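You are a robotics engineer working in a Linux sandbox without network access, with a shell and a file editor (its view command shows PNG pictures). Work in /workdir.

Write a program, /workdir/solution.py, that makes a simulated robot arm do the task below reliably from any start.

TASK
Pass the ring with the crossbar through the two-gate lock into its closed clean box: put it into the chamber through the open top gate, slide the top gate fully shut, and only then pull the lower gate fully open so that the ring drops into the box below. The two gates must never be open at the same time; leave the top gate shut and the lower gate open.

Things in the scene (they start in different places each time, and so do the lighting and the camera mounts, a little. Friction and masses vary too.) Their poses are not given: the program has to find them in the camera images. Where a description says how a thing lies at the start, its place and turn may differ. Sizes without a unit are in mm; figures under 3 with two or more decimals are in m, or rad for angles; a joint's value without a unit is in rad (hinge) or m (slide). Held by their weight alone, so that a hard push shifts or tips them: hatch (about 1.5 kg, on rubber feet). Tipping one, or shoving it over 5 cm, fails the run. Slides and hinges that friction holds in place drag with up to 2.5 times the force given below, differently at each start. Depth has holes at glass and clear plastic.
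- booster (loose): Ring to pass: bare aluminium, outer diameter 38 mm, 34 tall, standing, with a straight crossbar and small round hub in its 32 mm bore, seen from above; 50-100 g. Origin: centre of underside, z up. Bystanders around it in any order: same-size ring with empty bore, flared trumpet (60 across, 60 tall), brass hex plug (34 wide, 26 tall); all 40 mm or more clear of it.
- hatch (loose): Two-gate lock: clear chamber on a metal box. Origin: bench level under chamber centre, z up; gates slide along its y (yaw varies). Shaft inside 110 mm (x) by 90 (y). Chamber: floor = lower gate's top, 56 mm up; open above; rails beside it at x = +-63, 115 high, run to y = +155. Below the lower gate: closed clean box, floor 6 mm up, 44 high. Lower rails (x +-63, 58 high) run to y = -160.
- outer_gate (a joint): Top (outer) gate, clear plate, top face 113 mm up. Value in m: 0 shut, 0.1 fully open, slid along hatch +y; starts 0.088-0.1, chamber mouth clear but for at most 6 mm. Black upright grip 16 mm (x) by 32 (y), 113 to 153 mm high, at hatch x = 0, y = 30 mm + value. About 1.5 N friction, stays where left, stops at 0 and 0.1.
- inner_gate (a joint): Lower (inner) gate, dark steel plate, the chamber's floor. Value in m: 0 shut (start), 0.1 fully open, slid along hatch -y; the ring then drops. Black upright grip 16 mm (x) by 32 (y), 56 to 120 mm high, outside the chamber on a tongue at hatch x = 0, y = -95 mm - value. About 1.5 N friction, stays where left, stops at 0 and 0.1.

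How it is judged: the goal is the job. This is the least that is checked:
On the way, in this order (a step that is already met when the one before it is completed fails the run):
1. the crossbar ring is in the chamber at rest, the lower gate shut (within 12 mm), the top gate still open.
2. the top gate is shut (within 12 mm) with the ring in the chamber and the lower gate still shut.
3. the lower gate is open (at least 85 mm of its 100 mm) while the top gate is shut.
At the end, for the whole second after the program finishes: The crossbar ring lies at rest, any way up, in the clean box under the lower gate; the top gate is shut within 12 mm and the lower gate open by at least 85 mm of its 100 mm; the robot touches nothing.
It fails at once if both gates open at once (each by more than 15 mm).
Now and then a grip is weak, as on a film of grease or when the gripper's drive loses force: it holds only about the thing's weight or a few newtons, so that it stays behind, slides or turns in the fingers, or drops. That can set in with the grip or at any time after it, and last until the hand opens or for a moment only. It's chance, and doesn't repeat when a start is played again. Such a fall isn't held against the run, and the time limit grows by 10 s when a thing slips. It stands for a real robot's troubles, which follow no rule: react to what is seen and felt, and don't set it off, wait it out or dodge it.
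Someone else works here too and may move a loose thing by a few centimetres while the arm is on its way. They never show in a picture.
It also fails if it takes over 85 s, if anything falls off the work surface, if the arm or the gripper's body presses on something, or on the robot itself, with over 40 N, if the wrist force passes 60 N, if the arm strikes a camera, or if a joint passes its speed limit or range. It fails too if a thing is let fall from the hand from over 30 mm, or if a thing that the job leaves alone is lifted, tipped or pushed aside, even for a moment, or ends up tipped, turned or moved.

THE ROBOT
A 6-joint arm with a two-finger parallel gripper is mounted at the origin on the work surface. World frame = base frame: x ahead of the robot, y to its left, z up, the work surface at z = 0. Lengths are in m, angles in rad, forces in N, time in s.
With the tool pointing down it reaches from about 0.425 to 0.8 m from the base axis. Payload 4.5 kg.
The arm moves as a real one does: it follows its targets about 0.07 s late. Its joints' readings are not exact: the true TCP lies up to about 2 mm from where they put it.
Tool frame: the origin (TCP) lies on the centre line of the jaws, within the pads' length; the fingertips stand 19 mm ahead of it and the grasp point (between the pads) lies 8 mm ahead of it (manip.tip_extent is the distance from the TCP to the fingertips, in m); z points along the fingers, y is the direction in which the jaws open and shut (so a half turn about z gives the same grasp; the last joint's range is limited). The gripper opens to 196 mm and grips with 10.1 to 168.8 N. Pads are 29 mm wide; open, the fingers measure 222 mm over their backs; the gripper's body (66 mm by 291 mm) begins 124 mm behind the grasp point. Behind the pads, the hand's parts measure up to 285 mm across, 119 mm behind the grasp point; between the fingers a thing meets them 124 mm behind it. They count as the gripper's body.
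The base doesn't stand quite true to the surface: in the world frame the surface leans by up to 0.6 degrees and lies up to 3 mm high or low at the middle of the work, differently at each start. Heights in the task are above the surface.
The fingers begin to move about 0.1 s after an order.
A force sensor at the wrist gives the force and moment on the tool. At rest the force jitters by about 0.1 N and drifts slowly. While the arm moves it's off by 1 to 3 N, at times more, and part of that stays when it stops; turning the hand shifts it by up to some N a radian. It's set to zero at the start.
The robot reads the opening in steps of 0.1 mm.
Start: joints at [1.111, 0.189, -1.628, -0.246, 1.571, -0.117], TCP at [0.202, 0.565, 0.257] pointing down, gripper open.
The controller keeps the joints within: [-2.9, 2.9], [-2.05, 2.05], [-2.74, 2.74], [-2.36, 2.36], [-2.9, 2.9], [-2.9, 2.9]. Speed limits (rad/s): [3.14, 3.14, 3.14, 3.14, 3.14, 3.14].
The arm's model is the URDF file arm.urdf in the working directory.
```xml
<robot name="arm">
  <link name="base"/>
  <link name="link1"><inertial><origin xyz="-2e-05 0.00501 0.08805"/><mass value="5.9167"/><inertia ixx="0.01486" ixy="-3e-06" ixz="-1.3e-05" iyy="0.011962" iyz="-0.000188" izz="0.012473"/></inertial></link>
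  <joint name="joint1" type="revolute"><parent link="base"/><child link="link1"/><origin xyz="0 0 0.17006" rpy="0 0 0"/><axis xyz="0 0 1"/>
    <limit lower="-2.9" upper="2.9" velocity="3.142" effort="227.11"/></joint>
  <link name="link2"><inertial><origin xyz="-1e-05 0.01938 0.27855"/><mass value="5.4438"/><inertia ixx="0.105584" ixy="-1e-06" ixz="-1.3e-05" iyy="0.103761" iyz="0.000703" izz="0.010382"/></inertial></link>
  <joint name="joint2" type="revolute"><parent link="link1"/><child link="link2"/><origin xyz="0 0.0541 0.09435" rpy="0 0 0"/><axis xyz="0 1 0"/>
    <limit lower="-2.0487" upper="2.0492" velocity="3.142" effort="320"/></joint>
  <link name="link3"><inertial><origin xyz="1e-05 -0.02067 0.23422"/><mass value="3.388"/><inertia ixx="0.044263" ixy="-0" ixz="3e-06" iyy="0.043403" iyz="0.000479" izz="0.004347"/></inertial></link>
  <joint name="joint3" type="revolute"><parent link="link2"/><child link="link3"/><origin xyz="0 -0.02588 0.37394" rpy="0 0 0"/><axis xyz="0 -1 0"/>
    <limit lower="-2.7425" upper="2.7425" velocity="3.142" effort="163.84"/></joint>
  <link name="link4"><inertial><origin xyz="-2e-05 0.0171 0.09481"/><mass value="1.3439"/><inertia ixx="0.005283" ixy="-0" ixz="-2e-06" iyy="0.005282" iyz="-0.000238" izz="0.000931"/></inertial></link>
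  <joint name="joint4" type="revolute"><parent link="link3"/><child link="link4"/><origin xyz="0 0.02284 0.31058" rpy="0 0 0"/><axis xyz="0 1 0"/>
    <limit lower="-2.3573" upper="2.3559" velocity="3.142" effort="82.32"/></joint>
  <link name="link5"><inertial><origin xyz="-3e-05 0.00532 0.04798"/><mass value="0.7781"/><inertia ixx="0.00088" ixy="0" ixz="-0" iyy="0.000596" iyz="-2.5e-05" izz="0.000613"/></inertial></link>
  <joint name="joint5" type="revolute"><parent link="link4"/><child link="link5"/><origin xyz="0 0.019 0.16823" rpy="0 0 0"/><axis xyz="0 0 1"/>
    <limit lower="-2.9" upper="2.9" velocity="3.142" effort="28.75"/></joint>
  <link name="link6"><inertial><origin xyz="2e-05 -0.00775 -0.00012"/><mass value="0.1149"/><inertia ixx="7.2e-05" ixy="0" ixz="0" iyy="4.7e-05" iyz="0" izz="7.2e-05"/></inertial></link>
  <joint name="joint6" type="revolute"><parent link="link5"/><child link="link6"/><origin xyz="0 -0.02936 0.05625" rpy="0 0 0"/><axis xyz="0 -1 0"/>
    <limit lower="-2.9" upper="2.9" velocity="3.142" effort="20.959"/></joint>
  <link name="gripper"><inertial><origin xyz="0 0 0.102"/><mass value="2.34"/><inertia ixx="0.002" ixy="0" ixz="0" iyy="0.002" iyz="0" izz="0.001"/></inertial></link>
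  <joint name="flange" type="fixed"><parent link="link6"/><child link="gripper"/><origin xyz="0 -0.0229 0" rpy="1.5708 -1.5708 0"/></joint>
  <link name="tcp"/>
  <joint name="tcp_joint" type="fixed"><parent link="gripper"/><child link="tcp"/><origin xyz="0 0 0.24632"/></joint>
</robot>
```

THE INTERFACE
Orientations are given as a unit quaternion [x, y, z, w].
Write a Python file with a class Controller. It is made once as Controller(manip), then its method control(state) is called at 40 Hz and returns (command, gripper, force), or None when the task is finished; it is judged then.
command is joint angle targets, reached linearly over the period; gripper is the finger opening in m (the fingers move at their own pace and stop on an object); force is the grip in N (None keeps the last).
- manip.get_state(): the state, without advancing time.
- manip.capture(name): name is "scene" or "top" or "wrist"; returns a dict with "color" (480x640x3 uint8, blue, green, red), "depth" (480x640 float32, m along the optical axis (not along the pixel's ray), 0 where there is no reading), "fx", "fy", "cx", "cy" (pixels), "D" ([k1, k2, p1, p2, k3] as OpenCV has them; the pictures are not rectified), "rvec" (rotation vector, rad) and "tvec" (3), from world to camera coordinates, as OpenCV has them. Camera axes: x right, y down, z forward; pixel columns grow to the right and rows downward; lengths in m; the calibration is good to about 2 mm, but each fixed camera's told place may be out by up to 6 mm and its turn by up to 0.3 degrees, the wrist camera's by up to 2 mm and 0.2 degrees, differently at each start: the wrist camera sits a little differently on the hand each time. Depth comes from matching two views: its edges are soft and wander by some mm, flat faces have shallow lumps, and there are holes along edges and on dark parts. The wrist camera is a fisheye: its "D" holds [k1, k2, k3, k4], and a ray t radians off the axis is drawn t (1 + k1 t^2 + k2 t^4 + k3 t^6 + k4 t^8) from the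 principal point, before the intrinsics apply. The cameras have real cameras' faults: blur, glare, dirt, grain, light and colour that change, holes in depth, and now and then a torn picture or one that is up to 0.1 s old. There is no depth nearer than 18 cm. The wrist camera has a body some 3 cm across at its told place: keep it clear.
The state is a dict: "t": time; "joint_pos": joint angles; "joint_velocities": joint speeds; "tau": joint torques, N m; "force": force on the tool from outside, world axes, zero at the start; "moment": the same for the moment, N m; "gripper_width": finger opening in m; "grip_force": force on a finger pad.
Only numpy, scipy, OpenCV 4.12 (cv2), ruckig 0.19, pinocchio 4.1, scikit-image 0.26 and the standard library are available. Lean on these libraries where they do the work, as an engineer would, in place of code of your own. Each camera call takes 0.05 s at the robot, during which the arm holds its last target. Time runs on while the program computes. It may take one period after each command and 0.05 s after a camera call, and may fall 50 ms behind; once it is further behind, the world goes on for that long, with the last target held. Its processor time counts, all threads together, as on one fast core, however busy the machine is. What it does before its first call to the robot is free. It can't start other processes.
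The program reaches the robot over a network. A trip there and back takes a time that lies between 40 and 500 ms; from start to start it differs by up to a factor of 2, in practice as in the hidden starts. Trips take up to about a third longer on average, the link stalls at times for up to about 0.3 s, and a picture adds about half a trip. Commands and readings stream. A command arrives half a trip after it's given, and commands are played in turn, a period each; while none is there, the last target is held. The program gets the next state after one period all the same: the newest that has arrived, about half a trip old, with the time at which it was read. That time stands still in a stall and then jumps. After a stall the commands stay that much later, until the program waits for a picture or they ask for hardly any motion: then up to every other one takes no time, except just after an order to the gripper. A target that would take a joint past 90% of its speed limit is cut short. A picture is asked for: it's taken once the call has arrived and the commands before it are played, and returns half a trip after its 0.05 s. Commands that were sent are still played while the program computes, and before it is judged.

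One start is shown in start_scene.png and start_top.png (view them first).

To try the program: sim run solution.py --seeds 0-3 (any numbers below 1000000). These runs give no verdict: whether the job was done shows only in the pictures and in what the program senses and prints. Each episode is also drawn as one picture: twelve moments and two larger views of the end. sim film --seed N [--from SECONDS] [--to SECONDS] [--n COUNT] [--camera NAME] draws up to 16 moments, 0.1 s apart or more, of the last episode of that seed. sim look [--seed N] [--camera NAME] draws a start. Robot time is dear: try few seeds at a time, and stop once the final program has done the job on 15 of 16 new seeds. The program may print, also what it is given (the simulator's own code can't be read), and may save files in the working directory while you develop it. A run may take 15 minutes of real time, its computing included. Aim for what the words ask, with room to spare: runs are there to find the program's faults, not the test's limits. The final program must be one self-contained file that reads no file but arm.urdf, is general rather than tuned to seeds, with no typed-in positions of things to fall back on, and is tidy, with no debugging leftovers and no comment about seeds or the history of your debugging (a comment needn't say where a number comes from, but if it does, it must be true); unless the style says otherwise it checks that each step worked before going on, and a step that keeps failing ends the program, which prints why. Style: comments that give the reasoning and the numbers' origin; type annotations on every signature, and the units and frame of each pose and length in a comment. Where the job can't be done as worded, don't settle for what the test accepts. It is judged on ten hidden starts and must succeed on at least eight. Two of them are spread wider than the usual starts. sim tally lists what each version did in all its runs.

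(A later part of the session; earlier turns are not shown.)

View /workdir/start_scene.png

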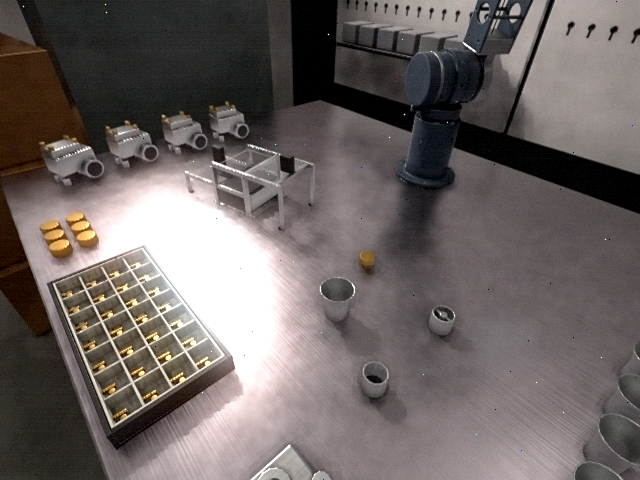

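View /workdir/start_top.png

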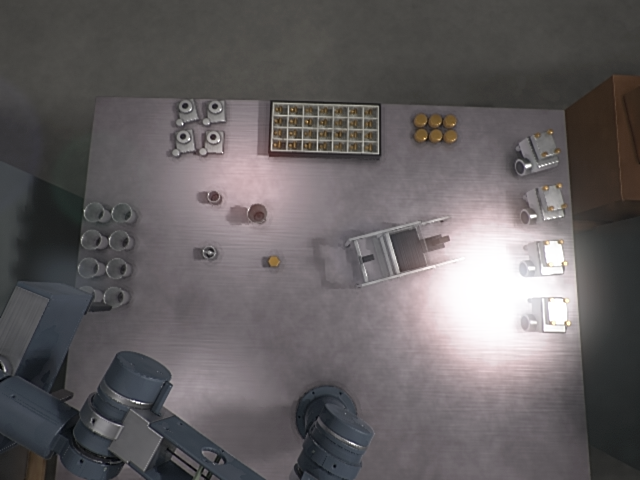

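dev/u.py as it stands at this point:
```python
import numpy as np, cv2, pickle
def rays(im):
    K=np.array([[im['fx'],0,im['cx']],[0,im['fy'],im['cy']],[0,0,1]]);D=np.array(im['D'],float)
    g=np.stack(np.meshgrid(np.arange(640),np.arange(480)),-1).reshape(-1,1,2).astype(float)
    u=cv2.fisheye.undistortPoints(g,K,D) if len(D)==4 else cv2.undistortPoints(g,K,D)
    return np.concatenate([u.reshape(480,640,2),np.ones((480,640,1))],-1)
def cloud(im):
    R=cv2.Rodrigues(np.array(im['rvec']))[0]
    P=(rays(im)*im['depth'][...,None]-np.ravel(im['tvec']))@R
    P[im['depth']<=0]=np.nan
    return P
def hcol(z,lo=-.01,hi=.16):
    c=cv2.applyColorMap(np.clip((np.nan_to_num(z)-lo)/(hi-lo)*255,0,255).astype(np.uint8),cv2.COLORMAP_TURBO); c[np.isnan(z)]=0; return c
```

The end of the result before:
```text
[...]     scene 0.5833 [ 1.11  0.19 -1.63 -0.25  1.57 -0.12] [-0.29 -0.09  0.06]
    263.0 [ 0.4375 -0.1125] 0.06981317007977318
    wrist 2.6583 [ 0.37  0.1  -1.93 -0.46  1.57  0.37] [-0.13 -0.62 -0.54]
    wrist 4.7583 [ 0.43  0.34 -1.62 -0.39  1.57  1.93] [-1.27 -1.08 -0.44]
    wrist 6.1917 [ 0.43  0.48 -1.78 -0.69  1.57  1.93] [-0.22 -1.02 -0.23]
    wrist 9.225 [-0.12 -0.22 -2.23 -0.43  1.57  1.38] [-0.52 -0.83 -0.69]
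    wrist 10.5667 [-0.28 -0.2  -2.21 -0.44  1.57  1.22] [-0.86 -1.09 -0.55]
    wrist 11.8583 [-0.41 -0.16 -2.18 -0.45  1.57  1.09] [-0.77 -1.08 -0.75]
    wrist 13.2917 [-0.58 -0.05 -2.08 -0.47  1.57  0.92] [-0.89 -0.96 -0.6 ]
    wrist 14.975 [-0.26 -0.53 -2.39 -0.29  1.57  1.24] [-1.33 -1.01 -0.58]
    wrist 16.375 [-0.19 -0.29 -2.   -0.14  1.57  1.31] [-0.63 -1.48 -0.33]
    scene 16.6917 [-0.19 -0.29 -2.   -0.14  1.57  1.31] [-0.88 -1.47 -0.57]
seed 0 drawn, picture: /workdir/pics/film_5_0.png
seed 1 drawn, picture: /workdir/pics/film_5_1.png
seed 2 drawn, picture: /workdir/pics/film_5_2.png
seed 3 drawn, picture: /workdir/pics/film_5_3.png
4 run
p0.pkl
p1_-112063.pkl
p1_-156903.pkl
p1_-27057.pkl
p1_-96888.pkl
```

```bash
cd /workdir; mv data/p1_-156903.pkl data/s0.pkl; mv data/p1_-27057.pkl data/s1.pkl; mv data/p1_-96888.pkl data/s2.pkl; mv data/p1_-112063.pkl data/s3.pkl
python3 -c "
import sys; sys.path.insert(0,'dev')
from u import *
o=pickle.load(open('data/s0.pkl','rb'))
f=lambda a:cv2.resize(a[20:310,120:500],None,fx=1.7,fy=1.7,interpolation=cv2.INTER_CUBIC)
r=[np.vstack([f(o[i]['color']),f(hcol(cloud(o[i])[...,2]))]) for i in (2,4,5,7,8,9)]
cv2.imwrite('m.png',np.vstack([np.hstack(r[:3]),np.hstack(r[3:])]))
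"
```

View /workdir/m.png

View /workdir/pics/film_5_1.png

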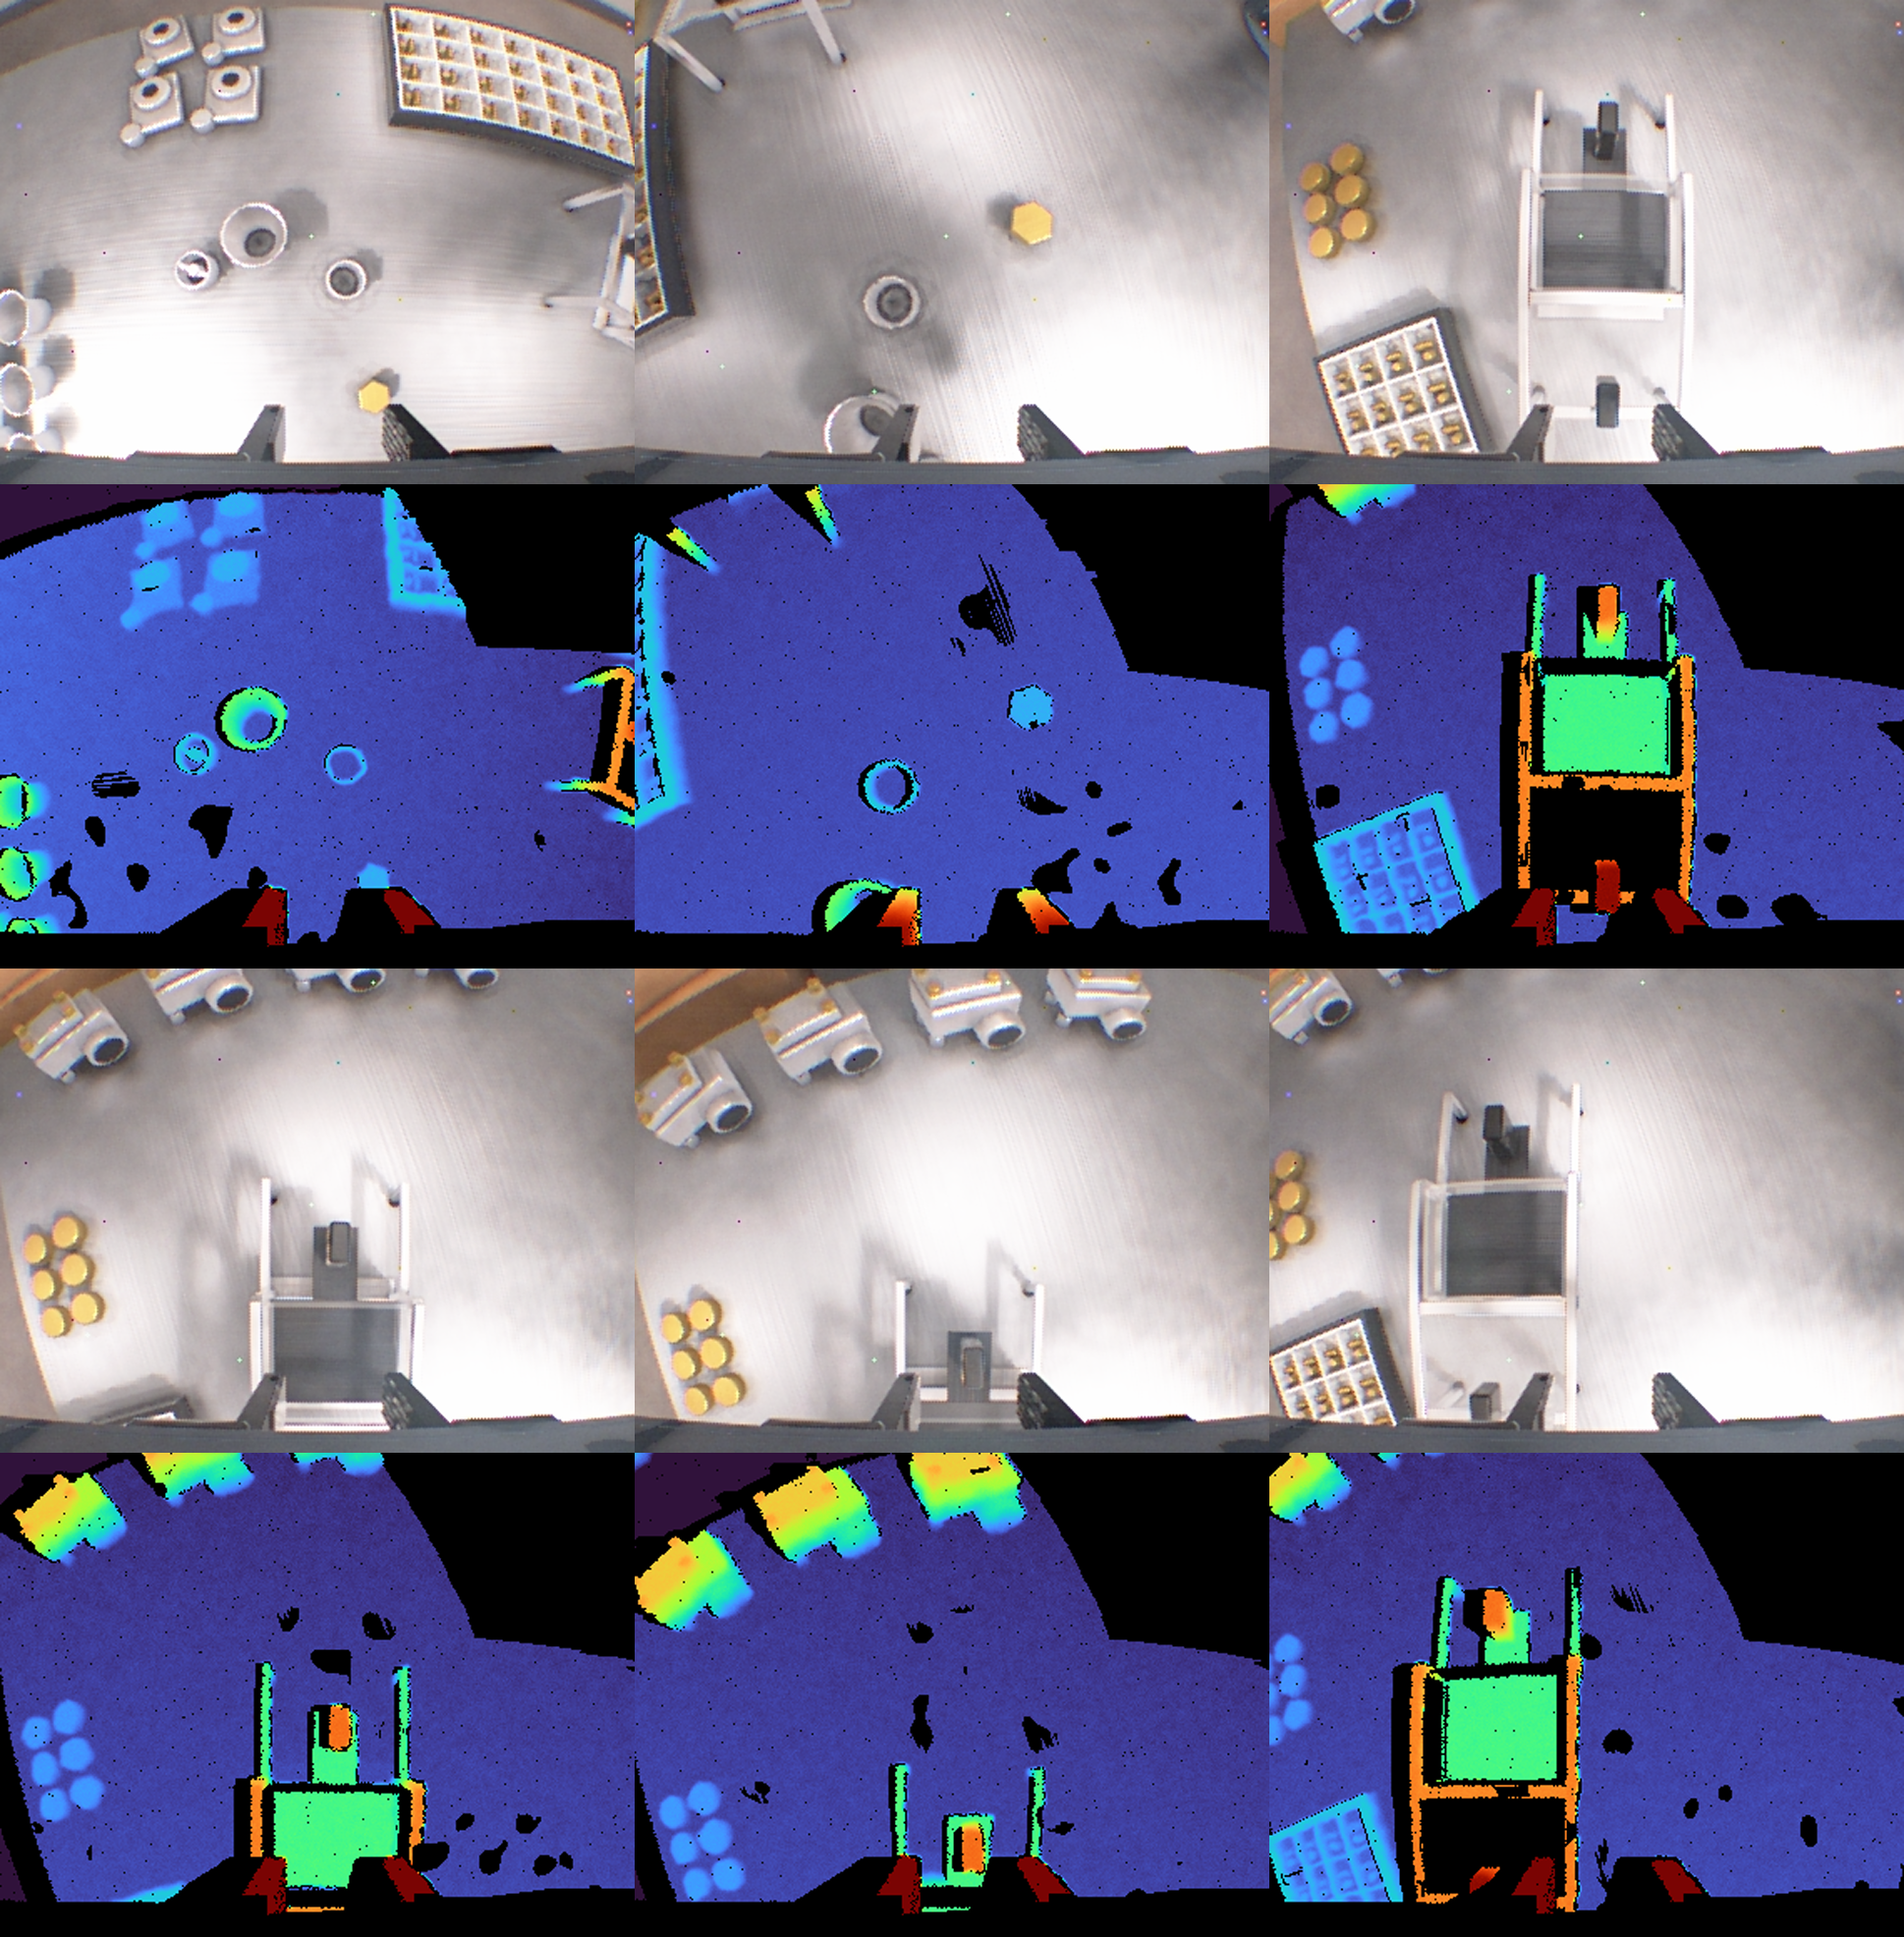

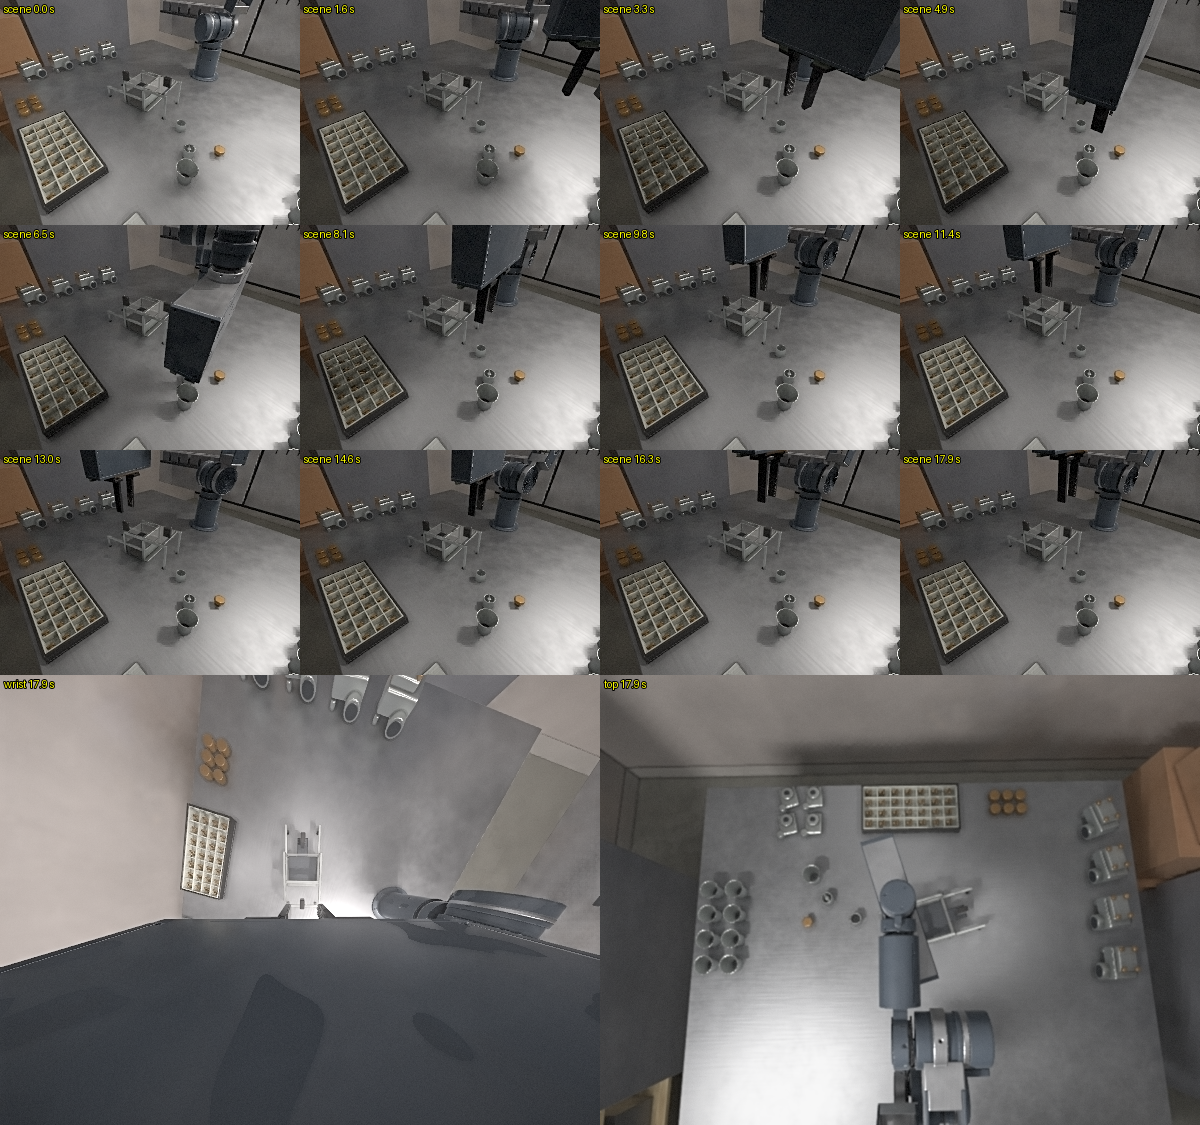

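```bash
cd /workdir; cat >> dev/u.py <<'E'
def plane(P,c,r=.22):
    Q=P.reshape(-1,3);Q=Q[(abs(Q[:,2])<.025)&(np.hypot(*(Q[:,:2]-c).T)<r)]
    A=np.c_[Q[:,:2]-c,np.ones(len(Q))];k=np.array([0,0,np.median(Q[:,2])])
    for t in(.01,.005,.003,.003):
        m=abs(A@k-Q[:,2])<t;k=np.linalg.lstsq(A[m],Q[m,2],rcond=None)[0]
    return k,np.std((A@k-Q[:,2])[m])
def proj(im,X):
    K=np.array([[im['fx'],0,im['cx']],[0,im['fy'],im['cy']],[0,0,1]]);D=np.array(im['D'],float)
    f=cv2.fisheye.projectPoints if len(D)==4 else cv2.projectPoints
    return f(X.reshape(-1,1,3),np.array(im['rvec']),np.array(im['tvec']),K,D)[0].reshape(*X.shape[:-1],2).astype('f')
E
python3 -c "
import sys; sys.path.insert(0,'dev')
from u import *
np.set_printoptions(precision=1,suppress=True)
rows=[]
for s in range(4):
  o=pickle.load(open(f'data/s{s}.pkl','rb'));h=o[0]['h'];row=[]
  for i in (0,1,2,3,4,5,6,7,8,9,10):
    P=cloud(o[i]);c=h[:2] if i>4 or i<2 else np.array([.55,.27]);k,sd=plane(P,c);print(s,i,k*1e3,round(sd*1e3,2))
    if i in(5,7,9):
      Q=P.reshape(-1,3);Q=Q[~np.isnan(Q[:,0])];z=Q[:,2]-np.c_[Q[:,:2]-c,np.ones(len(Q))]@k
      R=np.array([[np.cos(h[2]),-np.sin(h[2])],[np.sin(h[2]),np.cos(h[2])]]);L=(Q[:,:2]-c)@R
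      im=np.zeros((800,400,3),np.uint8);col=hcol(z[:,None])[:,0]
      for j in np.argsort(z):
        if abs(L[j,0])<.1 and abs(L[j,1])<.2 and z[j]<.17: cv2.circle(im,(int(200+L[j,0]*2e3),int(400-L[j,1]*2e3)),1,col[j].tolist(),-1)
      for y in(-160,-95,-45,0,45,130,155):cv2.line(im,(0,400-2*y),(400,400-2*y),(255,255,255))
      for x in(-63,0,63):cv2.line(im,(200+2*x,0),(200+2*x,800),(255,255,255))
      row.append(im[40:760,30:370])
      fl=(abs(L[:,0])<.04)&(abs(L[:,1])<.03)&(z<.07);print('   floor',np.median(z[fl])*1e3)
  rows.append(np.hstack(row))
cv2.imwrite('m.png',np.vstack([np.hstack(rows[:2]),np.hstack(rows[2:])]))
"
```

View /workdir/m.png

```text
0 0 [-0.2  4.3  4.8] 1.64
0 1 [-1.4  9.9  4.3] 1.32
0 2 [-1.8 14.2  4.2] 0.93
0 3 [-0.8 11.1  3.9] 0.94
0 4 [-0.8 11.2  4.2] 0.8
0 5 [ 3.3 11.6  1. ] 0.96
   floor 56.4469985910344
0 6 [ 3.8 10.9  1.5] 0.96
0 7 [ 4.5 11.5  1.9] 0.97
   floor 56.31001770286575
0 8 [ 5.6 10.4  2.5] 0.96
0 9 [ 3.8 11.4  1.4] 0.95
   floor 56.36639765436206
0 10 [ 3.4 10.9  0.9] 1.08
1 0 [-7.4  2.   2. ] 1.63
1 1 [-7.1  3.5 -2.4] 1.3
1 2 [-10.2   6.2   1.3] 0.94
1 3 [-10.5   6.    1.1] 0.94
1 4 [-10.6   5.7   0.9] 0.8
1 5 [-7.9  6.1  1.6] 0.94
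   floor 56.43453728603418
1 6 [-6.9  5.8  2.1] 0.96
1 7 [-5.9  5.7  2.4] 0.96
   floor 56.341281127297535
1 8 [-5.   5.1  2.9] 0.95
1 9 [-7.1  5.9  2.1] 0.95
   floor 56.46201397792
1 10 [-7.2  6.4  1.9] 1.08
2 0 [ 9.9  7.9 -3.8] 1.65
2 1 [ 3.4 12.  -7.9] 1.32
2 2 [ 1.1 11.4  4.1] 0.95
2 3 [-3.  12.3  3.8] 0.94
2 4 [-3.  12.6  3.2] 0.81
2 5 [ 0.7 13.2  1. ] 0.97
   floor 56.1228294843981
2 6 [ 1.4 12.7  1.4] 0.97
2 7 [ 2.1 12.7  1.8] 0.98
   floor 56.00739195123335
2 8 [ 3.3 13.2  2.3] 0.95
2 9 [ 0.8 12.6  0.9] 0.95
   floor 56.050839920914434
2 10 [ 0.7 12.6  1.6] 1.09
3 0 [ 8.8 -1.9 -2.1] 1.64
3 1 [ 8.7 -0.9 -4.6] 1.32
3 2 [ 8.2 10.4  1.5] 0.95
3 3 [8.5 9.5 1.2] 0.93
3 4 [8.5 9.1 1. ] 0.81
3 5 [12.1  9.  -1.5] 0.96
   floor 56.125073252461306
3 6 [13.3  8.7 -1. ] 0.96
3 7 [13.9  8.5 -0.7] 0.97
   floor 56.04592417660071
3 8 [15.1  8.3 -0.2] 0.96
3 9 [12.9  9.1 -0.9] 0.95
   floor 56.07446427462488
3 10 [12.7  9.3 -1.1] 1.09
```

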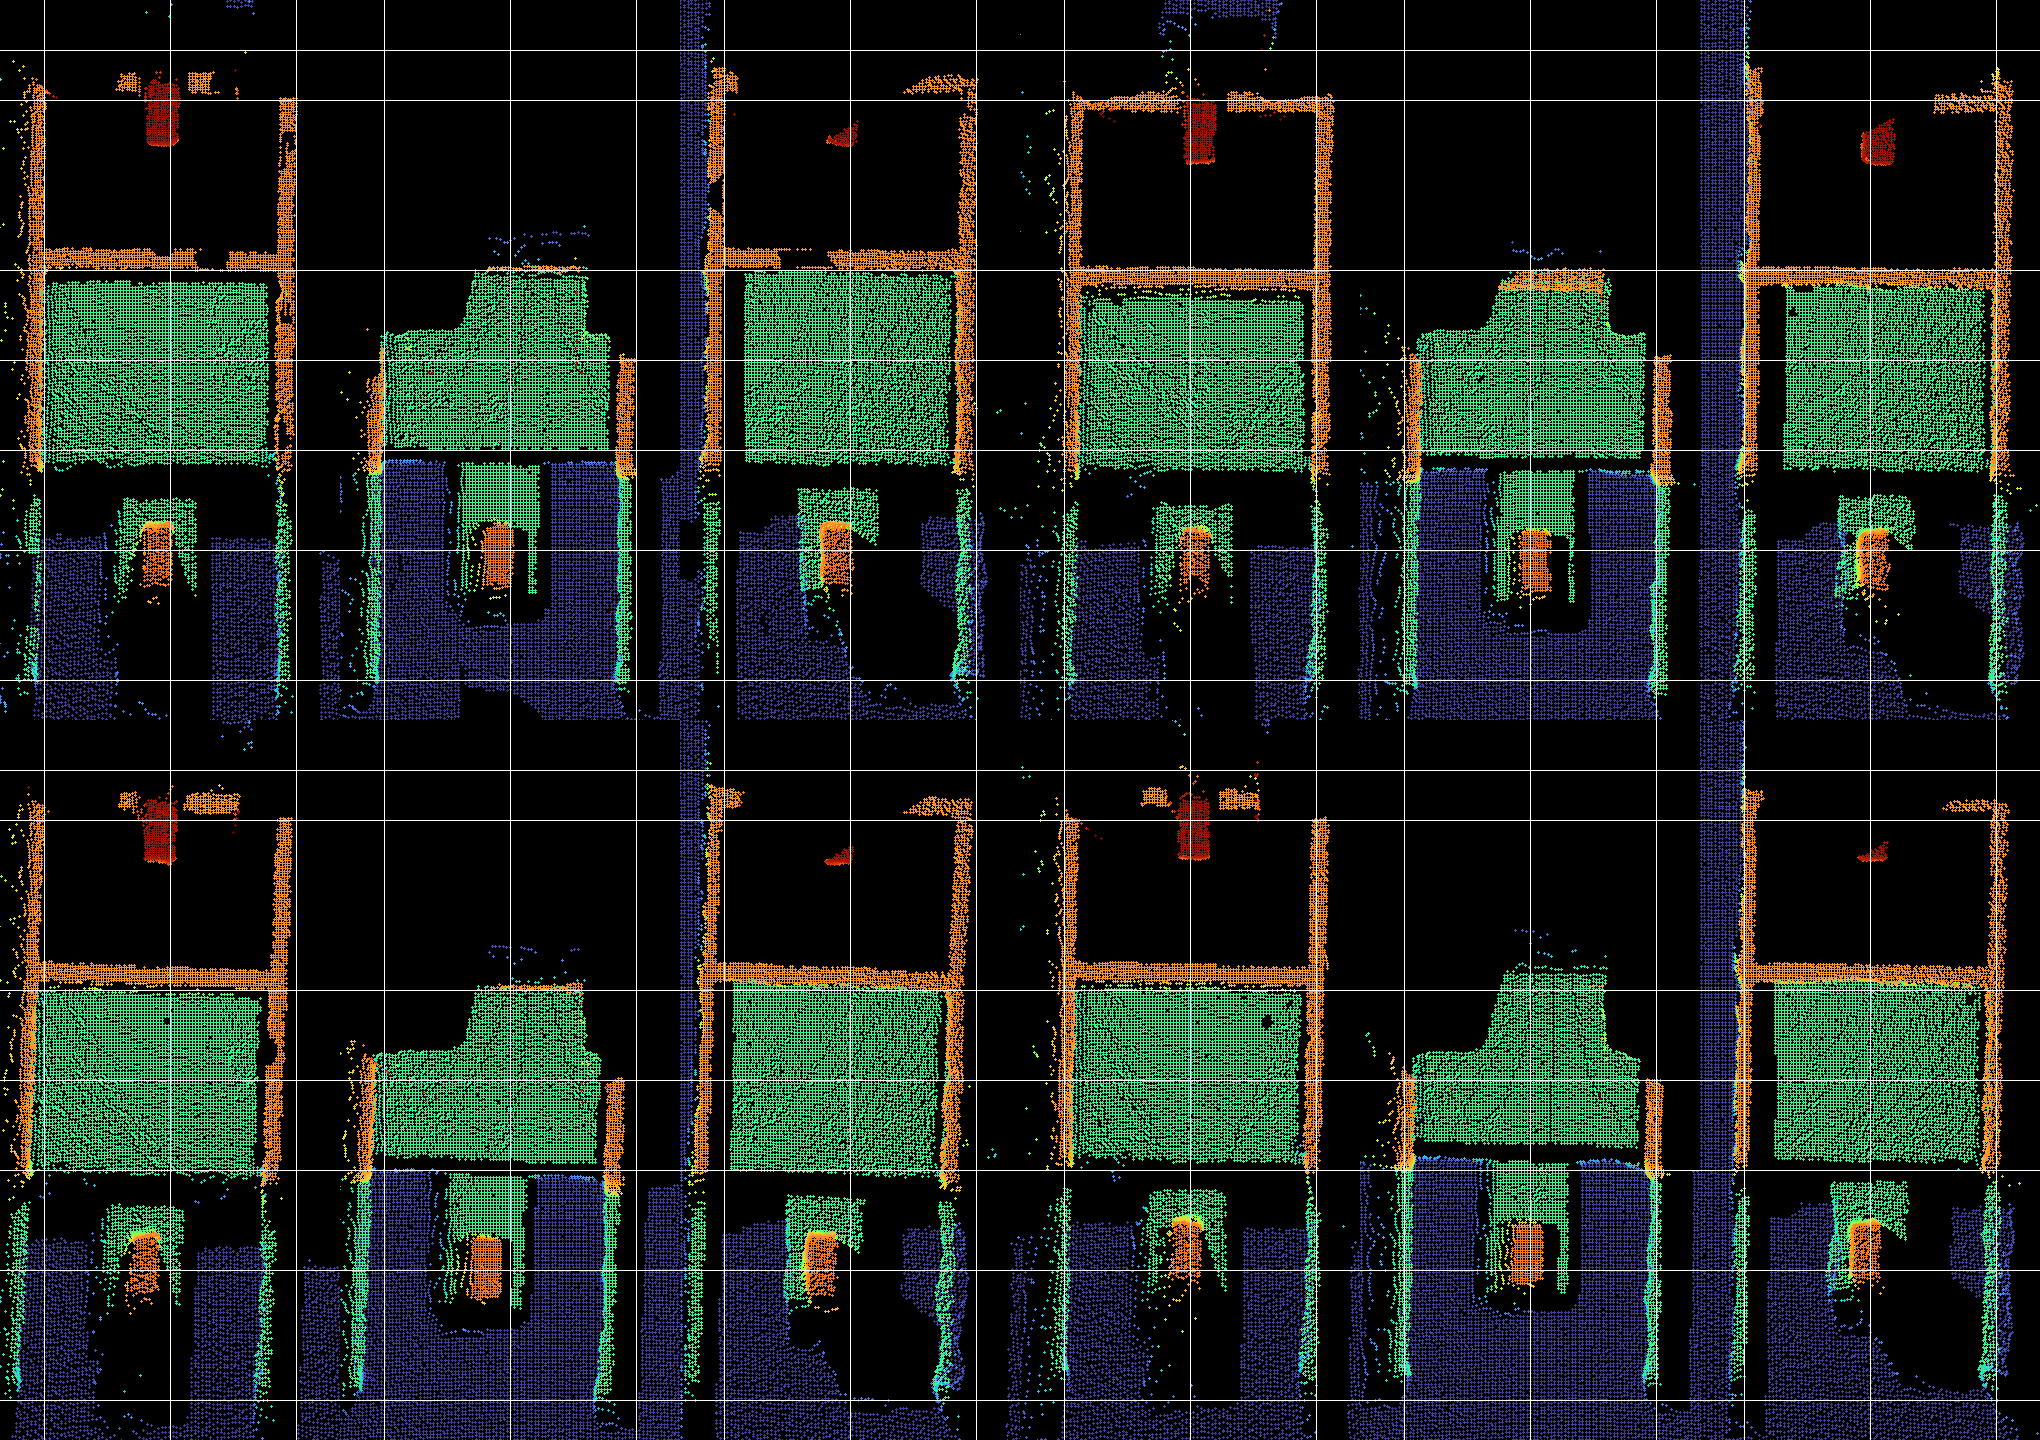

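```bash
cd /workdir; cat > dev/a.py <<'E'
import sys; sys.path.insert(0,'dev')
from u import *
import pinocchio as pin
np.set_printoptions(precision=1,suppress=True,linewidth=150)
mod=pin.buildModelFromUrdf('arm.urdf'); d=mod.createData()
rows=[]
for s in range(4):
  o=pickle.load(open(f'data/s{s}.pkl','rb'))
  for i in (2,4,7,10):
    im=o[i];pin.framesForwardKinematics(mod,d,im['st']['joint_pos']); T=d.oMf[mod.getFrameId('tcp')].homogeneous
    R=cv2.Rodrigues(np.array(im['rvec']))[0];c=-R.T@im['tvec']
    P=cloud(im).reshape(-1,3);L=(P-T[:3,3])@T[:3,:3];F=L[(abs(L[:,0])<.025)&(abs(L[:,1])<.06)&(L[:,2]>-.03)&(L[:,2]<.025)]*1e3
    f=F[F[:,0]>11]
    print(s,i,'cam',(c-T[:3,3])@T[:3,:3]*1e3,'err',(T[:3,3]-im['p'][:3])*1e3,'w',im['st']['gripper_width'],[ (np.percentile(f[f[:,1]*k>0,1],[3,50,97]),np.median(f[f[:,1]*k>0,0]).round(1),np.percentile(f[f[:,1]*k>0,2],98).round(1)) for k in(-1,1)])
  row=[]
  for i in (1,2,3,4):
    im=o[i];P=cloud(im);k,_=plane(P,np.array([.55,.27]));z=P[...,2]-(P[...,:2]-[.55,.27])@k[:2]-k[2]
    m=((z>.02)&(z<.045)&(P[...,0]<.72)&(P[...,0]>.35)&(P[...,1]>.08)&(P[...,1]<.48)).astype('u1')
    n,lab,st,ce=cv2.connectedComponentsWithStats(cv2.dilate(m,np.ones((3,3))))
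    for j in range(1,n):
      zz=z[lab==j];
      if st[j,4]>120 and st[j,2]<50 and .029<np.nanpercentile(zz,95)<.04:
        u,v=(st[j,:2]+st[j,2:4]//2);g=lambda a:cv2.resize(a[v-22:v+22,u-22:u+22],(176,176),interpolation=0)
        row.append(np.vstack([g(im['color']),g(hcol(z,-.005,.04))]))
  rows.append(np.hstack((row+[row[0]*0]*10)[:10]))
cv2.imwrite('m.png',np.vstack(rows))
E
python3 dev/a.py
```

View /workdir/m.png

```text
0 2 cam [  71.9  -12.6 -227.3] err [ 0.  -0.1  0.1] w 0.060046999999999996 [(array([-43.3, -36.6, -30.6]), np.float64(13.7), np.float64(14.4)), (array([29.7, 33.8, 41.4]), np.float64(13.3), np.float64(16.4))]
0 4 cam [  71.9  -12.7 -227.2] err [0.1 0.1 0.1] w 0.060046999999999996 [(array([-43.5, -37.1, -31.5]), np.float64(13.5), np.float64(18.2)), (array([29.3, 34.3, 42.4]), np.float64(13.4), np.float64(14.3))]
0 7 cam [  72.   -12.6 -227.1] err [-0.1 -0.2 -0. ] w 0.060046999999999996 [(array([-43.5, -37.1, -31.3]), np.float64(13.5), np.float64(14.7)), (array([29.7, 34.5, 42.7]), np.float64(13.5), np.float64(16.0))]
0 10 cam [  71.9  -12.5 -227.1] err [-0.1  0.1 -0. ] w 0.060046999999999996 [(array([-42.8, -36.1, -30.6]), np.float64(13.7), np.float64(15.9)), (array([29.2, 33.4, 41.4]), np.float64(13.5), np.float64(13.6))]
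1 2 cam [  71.9  -12.6 -227.3] err [-0.  -0.1  0.1] w 0.060046999999999996 [(array([-44.5, -38. , -32. ]), np.float64(14.4), np.float64(12.1)), (array([26.7, 32.7, 40.4]), np.float64(14.0), np.float64(19.1))]
1 4 cam [  72.   -12.7 -227.2] err [0.1 0.1 0.1] w 0.060046999999999996 [(array([-45. , -38.2, -32.5]), np.float64(14.1), np.float64(16.7)), (array([26.6, 31.2, 40.6]), np.float64(13.9), np.float64(14.0))]
1 7 cam [  72.   -12.6 -227.1] err [-0.  -0.  -0.1] w 0.060046999999999996 [(array([-44.9, -38.4, -32.6]), np.float64(14.3), np.float64(16.9)), (array([26.7, 31.6, 40.6]), np.float64(14.1), np.float64(13.5))]
1 10 cam [  71.9  -12.5 -227.1] err [-0.1 -0.  -0.1] w 0.060046999999999996 [(array([-44.8, -38. , -32.3]), np.float64(14.3), np.float64(14.3)), (array([27. , 31.4, 39.8]), np.float64(14.0), np.float64(12.1))]
2 2 cam [  71.9  -12.6 -227.3] err [ 0.  -0.   0.1] w 0.060046999999999996 [(array([-42.6, -36.8, -31.6]), np.float64(13.7), np.float64(14.6)), (array([28.9, 33.6, 41.6]), np.float64(13.2), np.float64(16.4))]
2 4 cam [  71.9  -12.7 -227.2] err [0.1 0.1 0.1] w 0.060046999999999996 [(array([-42.8, -37.1, -31.3]), np.float64(13.5), np.float64(18.1)), (array([29.3, 34.3, 42. ]), np.float64(13.1), np.float64(16.1))]
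2 7 cam [  72.   -12.6 -227.1] err [-0.1 -0.3  0. ] w 0.060046999999999996 [(array([-42.6, -36.6, -31.2]), np.float64(13.8), np.float64(16.5)), (array([29.1, 34.5, 42. ]), np.float64(13.2), np.float64(14.5))]
2 10 cam [  71.9  -12.5 -227.1] err [-0.1  0.  -0. ] w 0.060046999999999996 [(array([-42.8, -36.7, -31.1]), np.float64(13.6), np.float64(15.1)), (array([29.5, 33.6, 41.6]), np.float64(12.9), np.float64(14.6))]
3 2 cam [  71.9  -12.6 -227.3] err [-0.  -0.   0.1] w 0.060046999999999996 [(array([-43.1, -35.9, -31.1]), np.float64(14.6), np.float64(17.4)), (array([28.2, 33.1, 41.7]), np.float64(14.6), np.float64(18.4))]
3 4 cam [  71.9  -12.7 -227.2] err [0.1 0.1 0.1] w 0.060046999999999996 [(array([-43.5, -37.6, -31.2]), np.float64(14.5), np.float64(16.0)), (array([28.7, 33. , 42.4]), np.float64(14.6), np.float64(20.5))]
3 7 cam [  72.   -12.6 -227.1] err [-0.1 -0.1 -0. ] w 0.060046999999999996 [(array([-43.5, -37.4, -30.9]), np.float64(14.6), np.float64(12.4)), (array([28.4, 33.3, 42.8]), np.float64(14.5), np.float64(14.7))]
3 10 cam [  71.9  -12.5 -227. ] err [-0.2 -0.  -0.1] w 0.060046999999999996 [(array([-43.6, -36.7, -30.9]), np.float64(14.7), np.float64(13.7)), (array([28.7, 31.9, 41.9]), np.float64(14.5), np.float64(14.5))]
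```

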